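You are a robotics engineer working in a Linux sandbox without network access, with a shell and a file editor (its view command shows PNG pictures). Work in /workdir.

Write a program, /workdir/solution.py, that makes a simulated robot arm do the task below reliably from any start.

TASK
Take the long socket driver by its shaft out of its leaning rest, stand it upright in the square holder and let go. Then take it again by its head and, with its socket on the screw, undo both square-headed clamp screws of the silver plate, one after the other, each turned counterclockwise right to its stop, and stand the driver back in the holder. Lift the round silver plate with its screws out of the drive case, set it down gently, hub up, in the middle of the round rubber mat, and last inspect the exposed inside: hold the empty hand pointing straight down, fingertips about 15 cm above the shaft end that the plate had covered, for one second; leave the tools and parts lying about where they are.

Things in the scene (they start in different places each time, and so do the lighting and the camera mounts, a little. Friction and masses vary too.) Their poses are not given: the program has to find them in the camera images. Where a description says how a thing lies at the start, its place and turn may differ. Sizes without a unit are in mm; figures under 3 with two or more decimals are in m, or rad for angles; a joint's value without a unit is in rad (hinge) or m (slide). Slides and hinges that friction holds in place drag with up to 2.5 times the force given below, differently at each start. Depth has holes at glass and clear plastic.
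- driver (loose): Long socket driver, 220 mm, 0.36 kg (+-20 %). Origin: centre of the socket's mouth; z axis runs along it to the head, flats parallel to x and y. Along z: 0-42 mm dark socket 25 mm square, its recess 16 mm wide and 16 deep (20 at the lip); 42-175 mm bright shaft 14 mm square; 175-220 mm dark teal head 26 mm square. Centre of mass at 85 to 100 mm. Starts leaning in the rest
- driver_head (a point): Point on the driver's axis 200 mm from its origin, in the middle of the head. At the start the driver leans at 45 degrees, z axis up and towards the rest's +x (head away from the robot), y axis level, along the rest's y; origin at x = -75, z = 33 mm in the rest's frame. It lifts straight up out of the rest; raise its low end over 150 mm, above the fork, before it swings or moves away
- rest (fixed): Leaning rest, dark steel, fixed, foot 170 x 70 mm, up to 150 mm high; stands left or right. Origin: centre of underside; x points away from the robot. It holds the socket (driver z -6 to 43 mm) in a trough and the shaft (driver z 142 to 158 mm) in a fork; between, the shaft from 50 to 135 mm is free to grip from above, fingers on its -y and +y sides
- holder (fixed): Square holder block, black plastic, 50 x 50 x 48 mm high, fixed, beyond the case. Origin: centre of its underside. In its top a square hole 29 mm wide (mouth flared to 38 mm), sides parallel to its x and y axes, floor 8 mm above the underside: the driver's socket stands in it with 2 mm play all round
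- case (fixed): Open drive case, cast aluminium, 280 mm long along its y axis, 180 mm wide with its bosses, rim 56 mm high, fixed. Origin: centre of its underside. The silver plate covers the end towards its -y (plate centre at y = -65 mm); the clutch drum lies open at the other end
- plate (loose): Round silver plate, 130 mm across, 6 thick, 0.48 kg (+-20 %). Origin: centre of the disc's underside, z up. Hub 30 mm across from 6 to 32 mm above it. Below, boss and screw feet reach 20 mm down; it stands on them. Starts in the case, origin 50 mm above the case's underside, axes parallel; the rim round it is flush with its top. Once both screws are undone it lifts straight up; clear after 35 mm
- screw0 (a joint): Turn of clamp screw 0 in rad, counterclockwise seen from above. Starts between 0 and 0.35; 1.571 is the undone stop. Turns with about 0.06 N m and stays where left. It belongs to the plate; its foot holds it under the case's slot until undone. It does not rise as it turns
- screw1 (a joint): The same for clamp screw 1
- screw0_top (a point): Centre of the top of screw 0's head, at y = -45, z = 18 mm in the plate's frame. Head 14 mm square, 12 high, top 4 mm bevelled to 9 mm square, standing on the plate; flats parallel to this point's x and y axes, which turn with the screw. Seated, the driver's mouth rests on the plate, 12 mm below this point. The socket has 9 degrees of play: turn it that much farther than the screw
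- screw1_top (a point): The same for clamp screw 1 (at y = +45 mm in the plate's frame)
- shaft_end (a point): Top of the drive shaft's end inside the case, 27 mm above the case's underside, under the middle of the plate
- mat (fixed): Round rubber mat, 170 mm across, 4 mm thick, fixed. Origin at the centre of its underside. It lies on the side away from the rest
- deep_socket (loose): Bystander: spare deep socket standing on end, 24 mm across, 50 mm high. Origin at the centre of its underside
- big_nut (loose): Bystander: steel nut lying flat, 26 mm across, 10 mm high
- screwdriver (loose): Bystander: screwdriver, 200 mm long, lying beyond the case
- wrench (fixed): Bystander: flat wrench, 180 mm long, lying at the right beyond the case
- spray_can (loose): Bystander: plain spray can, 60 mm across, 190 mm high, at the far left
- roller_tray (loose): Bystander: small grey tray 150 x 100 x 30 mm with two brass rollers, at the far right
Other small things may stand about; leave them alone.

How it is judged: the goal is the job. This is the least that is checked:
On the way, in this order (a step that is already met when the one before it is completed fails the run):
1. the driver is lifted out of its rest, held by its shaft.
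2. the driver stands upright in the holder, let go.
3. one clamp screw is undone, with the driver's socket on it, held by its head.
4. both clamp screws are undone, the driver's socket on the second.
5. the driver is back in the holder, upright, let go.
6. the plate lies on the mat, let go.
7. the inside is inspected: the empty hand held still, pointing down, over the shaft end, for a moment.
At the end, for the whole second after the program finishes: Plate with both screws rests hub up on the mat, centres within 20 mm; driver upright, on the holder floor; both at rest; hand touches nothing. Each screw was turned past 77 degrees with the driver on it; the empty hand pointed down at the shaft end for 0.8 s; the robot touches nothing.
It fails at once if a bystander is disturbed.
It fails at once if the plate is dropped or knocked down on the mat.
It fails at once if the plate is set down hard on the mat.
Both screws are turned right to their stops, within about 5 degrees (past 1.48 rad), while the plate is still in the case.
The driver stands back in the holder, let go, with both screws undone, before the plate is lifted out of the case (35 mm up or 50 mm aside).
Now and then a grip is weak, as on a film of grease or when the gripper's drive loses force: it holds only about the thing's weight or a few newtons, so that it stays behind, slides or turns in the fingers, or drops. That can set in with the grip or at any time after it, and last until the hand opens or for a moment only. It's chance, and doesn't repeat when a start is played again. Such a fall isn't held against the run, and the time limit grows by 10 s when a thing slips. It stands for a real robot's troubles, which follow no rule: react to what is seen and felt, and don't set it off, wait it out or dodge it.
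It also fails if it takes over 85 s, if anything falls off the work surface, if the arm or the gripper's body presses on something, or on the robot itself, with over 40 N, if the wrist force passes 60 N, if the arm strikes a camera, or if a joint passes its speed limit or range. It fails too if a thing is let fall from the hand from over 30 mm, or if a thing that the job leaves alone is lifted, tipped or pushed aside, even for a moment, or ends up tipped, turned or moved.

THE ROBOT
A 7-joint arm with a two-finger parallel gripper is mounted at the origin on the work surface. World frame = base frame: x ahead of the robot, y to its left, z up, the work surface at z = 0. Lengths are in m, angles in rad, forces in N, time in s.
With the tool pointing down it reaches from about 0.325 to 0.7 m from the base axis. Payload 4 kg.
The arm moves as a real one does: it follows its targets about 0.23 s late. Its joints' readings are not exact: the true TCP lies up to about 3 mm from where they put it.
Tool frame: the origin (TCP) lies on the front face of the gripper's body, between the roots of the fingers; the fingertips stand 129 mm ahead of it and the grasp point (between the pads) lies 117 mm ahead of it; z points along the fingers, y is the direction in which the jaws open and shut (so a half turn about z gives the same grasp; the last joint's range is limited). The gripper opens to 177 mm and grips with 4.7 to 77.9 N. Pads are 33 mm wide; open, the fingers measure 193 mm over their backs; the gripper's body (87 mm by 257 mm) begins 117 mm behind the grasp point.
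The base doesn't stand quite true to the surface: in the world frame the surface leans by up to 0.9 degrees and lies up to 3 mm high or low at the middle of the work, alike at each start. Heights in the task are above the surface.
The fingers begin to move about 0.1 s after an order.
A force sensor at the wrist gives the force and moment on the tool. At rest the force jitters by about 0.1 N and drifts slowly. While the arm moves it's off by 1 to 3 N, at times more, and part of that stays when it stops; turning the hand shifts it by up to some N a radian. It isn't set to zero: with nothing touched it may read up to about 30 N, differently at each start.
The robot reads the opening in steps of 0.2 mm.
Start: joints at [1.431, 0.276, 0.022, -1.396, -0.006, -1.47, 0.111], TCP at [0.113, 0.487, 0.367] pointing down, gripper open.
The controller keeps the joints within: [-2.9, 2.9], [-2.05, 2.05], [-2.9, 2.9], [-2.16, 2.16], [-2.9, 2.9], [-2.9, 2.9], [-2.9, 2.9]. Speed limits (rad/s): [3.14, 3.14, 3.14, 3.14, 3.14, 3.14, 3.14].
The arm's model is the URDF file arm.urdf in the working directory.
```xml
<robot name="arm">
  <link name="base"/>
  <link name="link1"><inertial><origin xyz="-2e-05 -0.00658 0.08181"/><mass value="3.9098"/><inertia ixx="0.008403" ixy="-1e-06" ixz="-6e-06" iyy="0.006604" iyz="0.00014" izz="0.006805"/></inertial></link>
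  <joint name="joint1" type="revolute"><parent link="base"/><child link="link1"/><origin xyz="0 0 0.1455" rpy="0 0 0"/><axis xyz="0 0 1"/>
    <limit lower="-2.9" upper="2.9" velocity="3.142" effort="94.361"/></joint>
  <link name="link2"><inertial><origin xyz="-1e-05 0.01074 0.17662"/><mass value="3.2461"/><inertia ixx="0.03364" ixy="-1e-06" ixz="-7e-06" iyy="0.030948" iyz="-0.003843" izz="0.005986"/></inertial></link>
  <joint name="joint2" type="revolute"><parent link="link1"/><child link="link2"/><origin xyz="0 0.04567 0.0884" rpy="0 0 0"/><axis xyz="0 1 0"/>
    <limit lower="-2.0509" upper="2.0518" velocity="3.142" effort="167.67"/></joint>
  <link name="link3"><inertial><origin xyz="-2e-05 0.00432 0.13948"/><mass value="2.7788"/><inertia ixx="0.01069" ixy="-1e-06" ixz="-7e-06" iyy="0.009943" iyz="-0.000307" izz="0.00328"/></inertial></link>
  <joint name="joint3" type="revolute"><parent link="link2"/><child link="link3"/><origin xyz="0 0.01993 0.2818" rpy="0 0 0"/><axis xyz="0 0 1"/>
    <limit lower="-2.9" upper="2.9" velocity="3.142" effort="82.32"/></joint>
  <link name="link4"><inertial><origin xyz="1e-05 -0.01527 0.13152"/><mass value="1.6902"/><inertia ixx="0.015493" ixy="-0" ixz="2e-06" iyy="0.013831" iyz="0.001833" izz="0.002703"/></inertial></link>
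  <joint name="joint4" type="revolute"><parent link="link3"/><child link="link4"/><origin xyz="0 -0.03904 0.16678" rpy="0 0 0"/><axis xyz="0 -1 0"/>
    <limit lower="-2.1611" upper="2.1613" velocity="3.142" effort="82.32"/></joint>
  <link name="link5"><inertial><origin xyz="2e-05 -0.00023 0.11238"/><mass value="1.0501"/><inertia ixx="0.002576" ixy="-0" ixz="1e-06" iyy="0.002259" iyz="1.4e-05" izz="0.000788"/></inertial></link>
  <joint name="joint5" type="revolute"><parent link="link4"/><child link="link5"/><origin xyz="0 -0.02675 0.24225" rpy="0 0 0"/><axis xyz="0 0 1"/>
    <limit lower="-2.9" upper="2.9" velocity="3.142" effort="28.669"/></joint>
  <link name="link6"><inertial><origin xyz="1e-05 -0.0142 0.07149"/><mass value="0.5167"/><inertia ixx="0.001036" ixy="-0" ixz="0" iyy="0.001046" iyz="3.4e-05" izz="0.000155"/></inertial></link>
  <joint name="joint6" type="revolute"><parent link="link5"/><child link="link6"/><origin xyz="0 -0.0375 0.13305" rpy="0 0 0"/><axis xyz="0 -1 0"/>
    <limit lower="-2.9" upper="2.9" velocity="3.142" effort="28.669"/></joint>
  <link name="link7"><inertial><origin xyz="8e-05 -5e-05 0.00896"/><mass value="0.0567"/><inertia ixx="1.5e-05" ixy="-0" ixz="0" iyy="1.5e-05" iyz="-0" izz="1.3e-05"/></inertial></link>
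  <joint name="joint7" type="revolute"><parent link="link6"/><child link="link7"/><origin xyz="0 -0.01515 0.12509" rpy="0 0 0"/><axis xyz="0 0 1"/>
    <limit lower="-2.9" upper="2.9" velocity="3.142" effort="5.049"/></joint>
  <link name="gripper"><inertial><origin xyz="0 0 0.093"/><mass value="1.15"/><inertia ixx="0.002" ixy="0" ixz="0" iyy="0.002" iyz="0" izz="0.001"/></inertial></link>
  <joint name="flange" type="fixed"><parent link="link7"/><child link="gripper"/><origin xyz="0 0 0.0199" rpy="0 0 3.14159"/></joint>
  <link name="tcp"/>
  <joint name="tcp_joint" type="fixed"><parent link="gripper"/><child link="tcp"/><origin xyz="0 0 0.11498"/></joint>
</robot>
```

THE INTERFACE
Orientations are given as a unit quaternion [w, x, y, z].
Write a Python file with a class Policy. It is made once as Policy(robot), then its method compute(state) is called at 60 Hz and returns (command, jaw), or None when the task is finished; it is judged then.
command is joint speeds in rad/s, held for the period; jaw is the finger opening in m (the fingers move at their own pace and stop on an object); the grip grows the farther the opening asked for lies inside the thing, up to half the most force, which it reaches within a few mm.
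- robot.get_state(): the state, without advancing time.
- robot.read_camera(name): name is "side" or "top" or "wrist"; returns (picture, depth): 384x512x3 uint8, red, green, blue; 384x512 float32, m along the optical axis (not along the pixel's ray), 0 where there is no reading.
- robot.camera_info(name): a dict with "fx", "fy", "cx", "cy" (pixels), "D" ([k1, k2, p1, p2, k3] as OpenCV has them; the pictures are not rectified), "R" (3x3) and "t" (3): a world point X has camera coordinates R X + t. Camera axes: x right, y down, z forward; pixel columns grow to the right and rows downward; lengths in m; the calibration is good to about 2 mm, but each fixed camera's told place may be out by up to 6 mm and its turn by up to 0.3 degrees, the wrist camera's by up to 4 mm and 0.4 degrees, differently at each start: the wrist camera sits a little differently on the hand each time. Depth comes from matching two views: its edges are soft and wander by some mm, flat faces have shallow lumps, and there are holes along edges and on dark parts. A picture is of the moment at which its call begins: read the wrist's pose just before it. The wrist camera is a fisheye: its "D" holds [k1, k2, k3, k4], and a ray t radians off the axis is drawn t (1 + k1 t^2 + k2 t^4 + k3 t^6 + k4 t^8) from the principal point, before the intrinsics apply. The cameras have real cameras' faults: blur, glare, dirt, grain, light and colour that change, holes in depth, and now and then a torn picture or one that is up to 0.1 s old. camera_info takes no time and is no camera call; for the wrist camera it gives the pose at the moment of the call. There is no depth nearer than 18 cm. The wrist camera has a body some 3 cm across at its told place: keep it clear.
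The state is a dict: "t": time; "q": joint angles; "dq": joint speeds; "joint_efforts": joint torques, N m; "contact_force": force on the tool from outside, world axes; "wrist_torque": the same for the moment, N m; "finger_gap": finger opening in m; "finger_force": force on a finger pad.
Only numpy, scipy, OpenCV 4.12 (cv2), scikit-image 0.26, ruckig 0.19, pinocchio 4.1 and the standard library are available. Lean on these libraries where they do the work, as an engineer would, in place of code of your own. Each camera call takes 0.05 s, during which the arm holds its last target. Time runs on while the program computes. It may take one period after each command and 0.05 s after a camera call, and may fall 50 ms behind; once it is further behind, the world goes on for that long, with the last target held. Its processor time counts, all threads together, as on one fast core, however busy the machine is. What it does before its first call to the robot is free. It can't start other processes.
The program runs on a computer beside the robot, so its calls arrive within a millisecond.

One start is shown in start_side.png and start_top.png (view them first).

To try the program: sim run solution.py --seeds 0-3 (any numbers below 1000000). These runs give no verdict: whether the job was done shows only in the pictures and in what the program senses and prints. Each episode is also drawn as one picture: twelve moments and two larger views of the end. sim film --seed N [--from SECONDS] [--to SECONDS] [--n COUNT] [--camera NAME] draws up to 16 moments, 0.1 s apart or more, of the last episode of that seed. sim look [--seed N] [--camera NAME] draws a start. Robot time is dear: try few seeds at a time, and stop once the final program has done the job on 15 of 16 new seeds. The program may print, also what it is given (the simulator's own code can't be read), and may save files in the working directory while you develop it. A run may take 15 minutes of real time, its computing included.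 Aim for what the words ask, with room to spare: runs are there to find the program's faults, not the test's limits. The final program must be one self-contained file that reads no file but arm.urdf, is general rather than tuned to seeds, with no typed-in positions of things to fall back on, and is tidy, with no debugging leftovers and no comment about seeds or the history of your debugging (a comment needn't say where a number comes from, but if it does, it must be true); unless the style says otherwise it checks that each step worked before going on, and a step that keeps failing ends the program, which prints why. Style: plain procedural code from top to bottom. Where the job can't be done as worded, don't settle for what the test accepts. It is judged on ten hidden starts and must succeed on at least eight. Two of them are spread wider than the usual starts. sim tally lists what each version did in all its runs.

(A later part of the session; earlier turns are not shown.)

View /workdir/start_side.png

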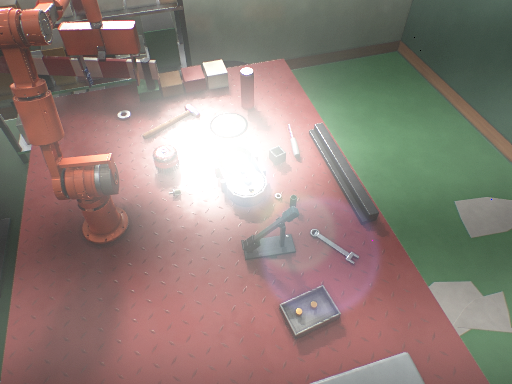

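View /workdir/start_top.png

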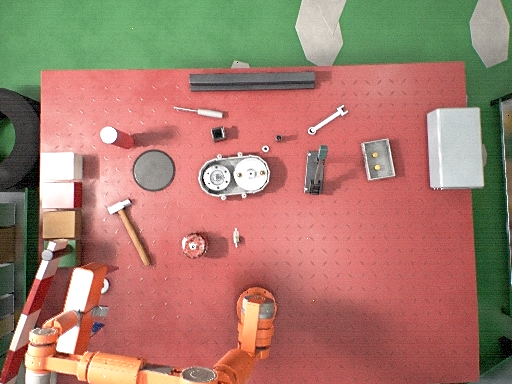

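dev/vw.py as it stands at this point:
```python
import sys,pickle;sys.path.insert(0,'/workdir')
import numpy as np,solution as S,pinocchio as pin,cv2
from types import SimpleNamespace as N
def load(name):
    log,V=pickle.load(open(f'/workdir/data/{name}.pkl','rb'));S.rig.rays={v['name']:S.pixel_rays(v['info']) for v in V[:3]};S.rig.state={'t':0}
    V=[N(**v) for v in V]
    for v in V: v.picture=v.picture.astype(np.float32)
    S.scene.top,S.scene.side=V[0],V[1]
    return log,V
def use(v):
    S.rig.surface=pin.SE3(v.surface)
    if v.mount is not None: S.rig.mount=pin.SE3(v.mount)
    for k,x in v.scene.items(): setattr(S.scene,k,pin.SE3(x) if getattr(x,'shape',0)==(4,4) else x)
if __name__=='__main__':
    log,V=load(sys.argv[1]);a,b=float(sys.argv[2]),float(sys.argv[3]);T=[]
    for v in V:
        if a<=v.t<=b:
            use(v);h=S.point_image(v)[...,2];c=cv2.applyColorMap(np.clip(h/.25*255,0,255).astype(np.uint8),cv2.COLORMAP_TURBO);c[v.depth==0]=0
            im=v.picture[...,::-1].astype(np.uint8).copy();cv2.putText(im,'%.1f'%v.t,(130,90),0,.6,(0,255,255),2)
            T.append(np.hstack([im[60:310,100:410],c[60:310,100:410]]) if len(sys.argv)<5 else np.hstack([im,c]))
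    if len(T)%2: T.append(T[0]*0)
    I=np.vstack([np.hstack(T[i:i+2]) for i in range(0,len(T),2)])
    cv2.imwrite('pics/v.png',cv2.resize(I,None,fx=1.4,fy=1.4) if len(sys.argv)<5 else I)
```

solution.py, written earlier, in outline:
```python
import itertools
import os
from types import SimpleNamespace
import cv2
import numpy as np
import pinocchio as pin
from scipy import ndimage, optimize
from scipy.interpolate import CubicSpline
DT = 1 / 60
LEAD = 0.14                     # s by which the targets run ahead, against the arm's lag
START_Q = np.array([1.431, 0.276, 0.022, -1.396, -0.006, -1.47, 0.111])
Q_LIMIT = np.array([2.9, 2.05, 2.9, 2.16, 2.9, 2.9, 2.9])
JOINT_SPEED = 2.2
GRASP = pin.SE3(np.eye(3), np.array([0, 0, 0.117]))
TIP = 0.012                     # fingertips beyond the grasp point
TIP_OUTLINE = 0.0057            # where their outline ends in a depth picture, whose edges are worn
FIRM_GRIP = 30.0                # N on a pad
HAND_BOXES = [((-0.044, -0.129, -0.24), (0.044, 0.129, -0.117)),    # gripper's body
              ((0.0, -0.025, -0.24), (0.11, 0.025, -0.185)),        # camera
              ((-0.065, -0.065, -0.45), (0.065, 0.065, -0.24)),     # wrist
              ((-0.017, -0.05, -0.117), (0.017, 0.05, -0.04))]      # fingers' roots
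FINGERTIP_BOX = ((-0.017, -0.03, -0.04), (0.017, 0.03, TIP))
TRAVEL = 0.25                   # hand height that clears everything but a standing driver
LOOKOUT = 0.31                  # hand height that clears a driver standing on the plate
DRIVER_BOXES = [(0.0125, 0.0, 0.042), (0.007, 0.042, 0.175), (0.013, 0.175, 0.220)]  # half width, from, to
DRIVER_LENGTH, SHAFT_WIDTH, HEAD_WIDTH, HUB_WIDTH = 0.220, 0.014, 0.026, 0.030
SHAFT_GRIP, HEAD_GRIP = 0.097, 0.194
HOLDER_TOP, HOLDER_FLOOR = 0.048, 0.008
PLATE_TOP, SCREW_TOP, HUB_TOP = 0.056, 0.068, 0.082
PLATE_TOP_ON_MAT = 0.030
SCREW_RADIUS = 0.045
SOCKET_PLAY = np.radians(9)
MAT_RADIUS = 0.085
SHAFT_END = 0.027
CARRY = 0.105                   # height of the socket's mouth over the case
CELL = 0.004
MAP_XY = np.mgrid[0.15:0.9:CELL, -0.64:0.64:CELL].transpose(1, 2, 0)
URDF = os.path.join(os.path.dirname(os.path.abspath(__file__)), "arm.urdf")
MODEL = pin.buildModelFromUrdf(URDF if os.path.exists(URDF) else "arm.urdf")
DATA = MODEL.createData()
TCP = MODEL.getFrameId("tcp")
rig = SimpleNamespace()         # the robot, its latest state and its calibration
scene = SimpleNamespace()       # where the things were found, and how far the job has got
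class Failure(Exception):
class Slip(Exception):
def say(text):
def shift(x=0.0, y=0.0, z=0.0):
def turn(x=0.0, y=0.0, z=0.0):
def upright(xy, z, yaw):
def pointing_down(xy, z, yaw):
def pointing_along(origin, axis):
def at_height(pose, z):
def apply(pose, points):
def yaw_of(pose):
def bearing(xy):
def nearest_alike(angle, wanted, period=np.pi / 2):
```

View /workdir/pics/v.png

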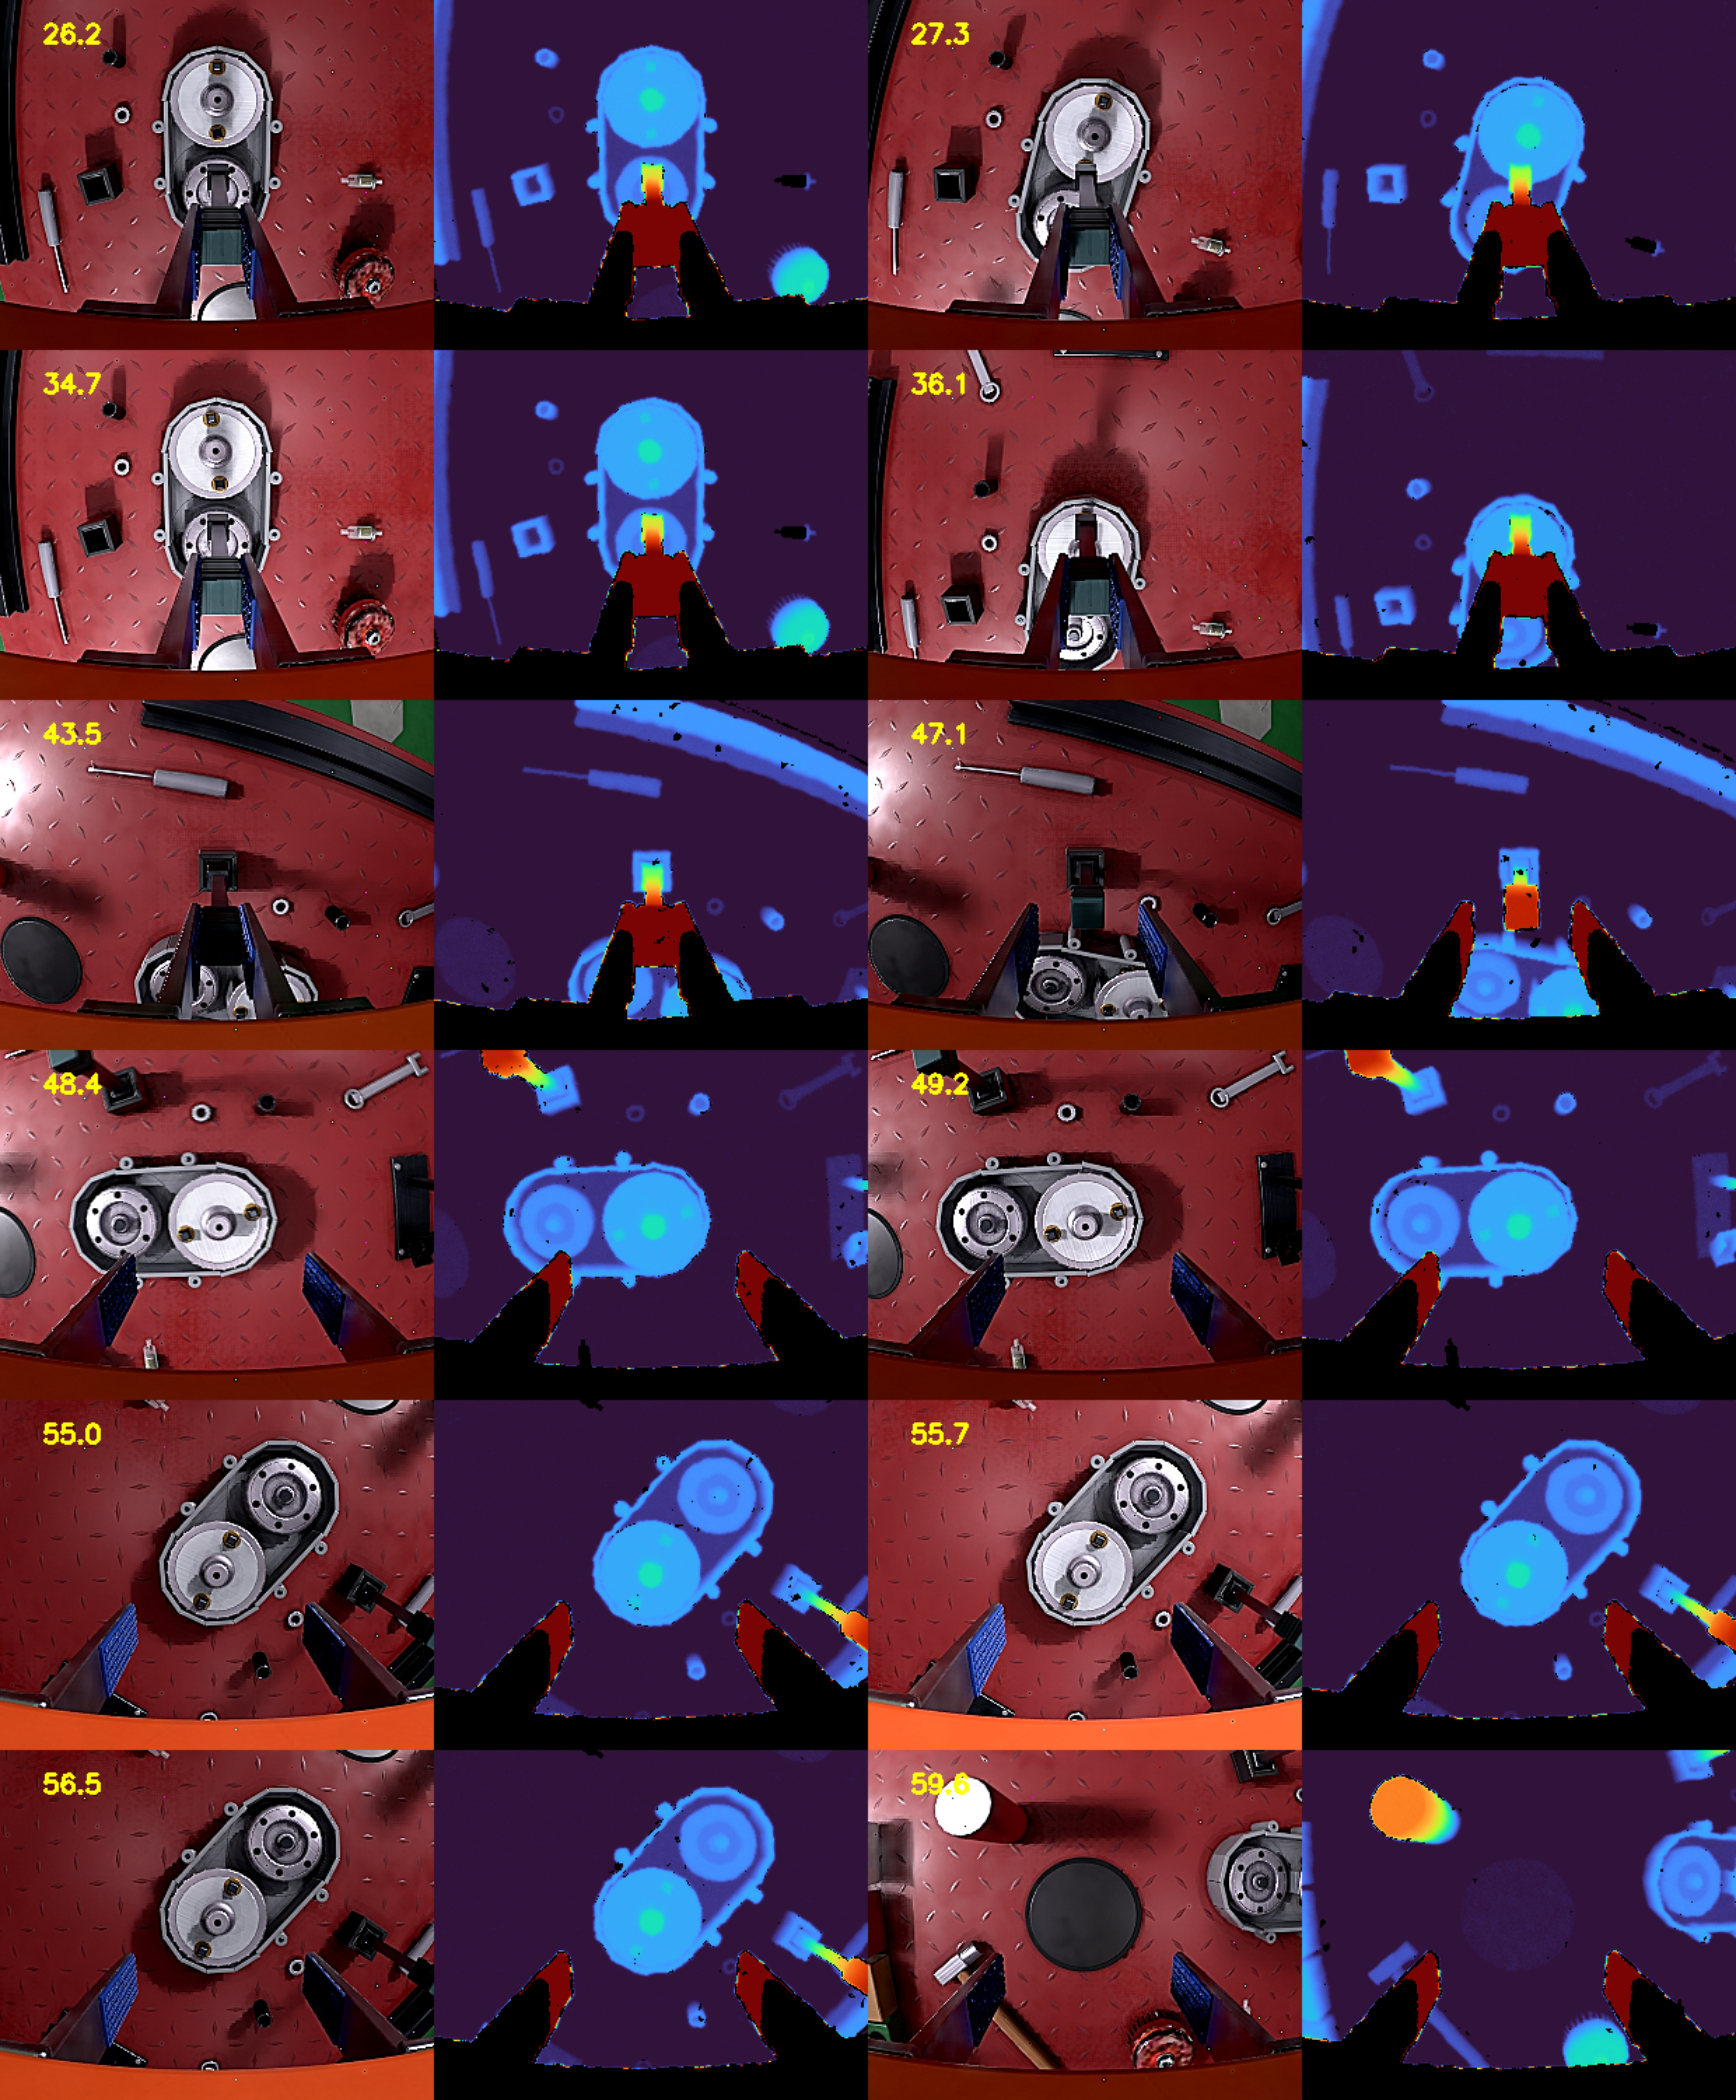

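```bash
cd /workdir; cat > dev/t8.py <<'E'
import sys,time;sys.path.insert(0,'dev')
from vw import *
from solution import *
np.set_printoptions(precision=4,suppress=True)
log,V=load('L3')
for v in V:
    if 48<v.t<57:
        use(v);points=scene_points(v);xy=scene.plate;points = points[length(points[:, :2] - xy) < 0.1]
        for _ in range(3):
            radius = length(points[:, :2] - xy)
            ring = points[(radius > 0.025) & (radius < 0.052)]
            plane, share = fit_plane(ring, xy, (0.03, 0.012, 0.006, 0.003, 0.0025))
            face = plane_pose(plane, xy)
            local = apply(face.inverse(), points)
            hub = local[(abs(local[:, 2] - (HUB_TOP - PLATE_TOP)) < 0.004) & (length(local[:, :2]) < 0.035)]
            face = face * shift(*hub[:, :2].mean(axis=0));xy = face.translation[:2]
        local = apply(face.inverse(), points)
        screws = local[(abs(local[:, 2] - 0.01) < 0.004) & (abs(length(local[:, :2]) - SCREW_RADIUS) < 0.009)]
        print(v.t,plane,share,len(hub),hub[:,:2].std(0),len(screws))
log,V=load('L6');v=V[-1];use(v);print(v.t,scene.holder,scene.holder_yaw,scene.in_hand)
obstacles=mapped_obstacles(scene.holder)
for yaw in scene.holder_yaw + np.pi / 2 * np.arange(-2, 2):
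    low, high = (upright(scene.holder, z, yaw) * scene.in_hand.inverse() for z in (0, HOLDER_TOP + 0.02))
    print(yaw,easy_joints(low),easy_joints(high),[clearance(low,obstacles,[b]) for b in HAND_BOXES])
cv2.imwrite('pics/v.png',cv2.resize(cv2.applyColorMap(np.clip(scene.heights/.2*255,0,255).astype(np.uint8),cv2.COLORMAP_TURBO)[::-1,::-1],None,fx=4,fy=4))
E
python dev/t8.py
```

View /workdir/pics/v.png

```text
48.4417 [0.0009 0.0005 0.0562] 0.9237373737373737 200 [0.0069 0.0068] 110
49.175 [ 0.0015 -0.0004  0.0561] 0.928498985801217 209 [0.0073 0.0067] 110
55.025 [-0.0023 -0.0012  0.0562] 0.9237029501525941 193 [0.0068 0.0067] 105
55.6917 [-0.0016 -0.0023  0.0562] 0.925775292323335 206 [0.007 0.007] 106
56.4583 [-0.0022 -0.0011  0.0562] 0.929471032745592 204 [0.007  0.0068] 105
12.1083 [0.6594 0.1498] 0.003909734760505998   R =
    0.707107  5.55112e-17     0.707107
 -1.4088e-16           -1  5.76134e-17
    0.707107 -1.24199e-16    -0.707107
  p = -0.0687971         -0  0.0647621

-3.137682918829287 None None [np.float64(0.010603300473894114), np.float64(0.10703381136005866), np.float64(0.05097985208663846), np.float64(0.04653771698044211)]
-1.5668865920343906 [ 0.6094  1.1041  0.022  -0.7373 -0.6493 -1.7697  2.2204] [ 0.6096  1.0695  0.022  -0.6293 -0.6715 -1.8828  2.1307] [np.float64(0.0), np.float64(0.007945528767846065), np.float64(0.0), np.float64(0.0)]
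0.003909734760505998 None None [np.float64(0.0), np.float64(0.05531350510619922), np.float64(0.06959537112470215), np.float64(0.0)]
1.5747060615554025 [-0.1308  0.8271  0.022  -1.127   0.7885 -1.3736 -1.9328] [-0.1305  0.7596  0.022  -1.0615  0.7756 -1.4674 -1.8373] [np.float64(0.0), np.float64(0.07192446624302672), np.float64(0.040279628691341766), np.float64(0.007586540202935407)]
```

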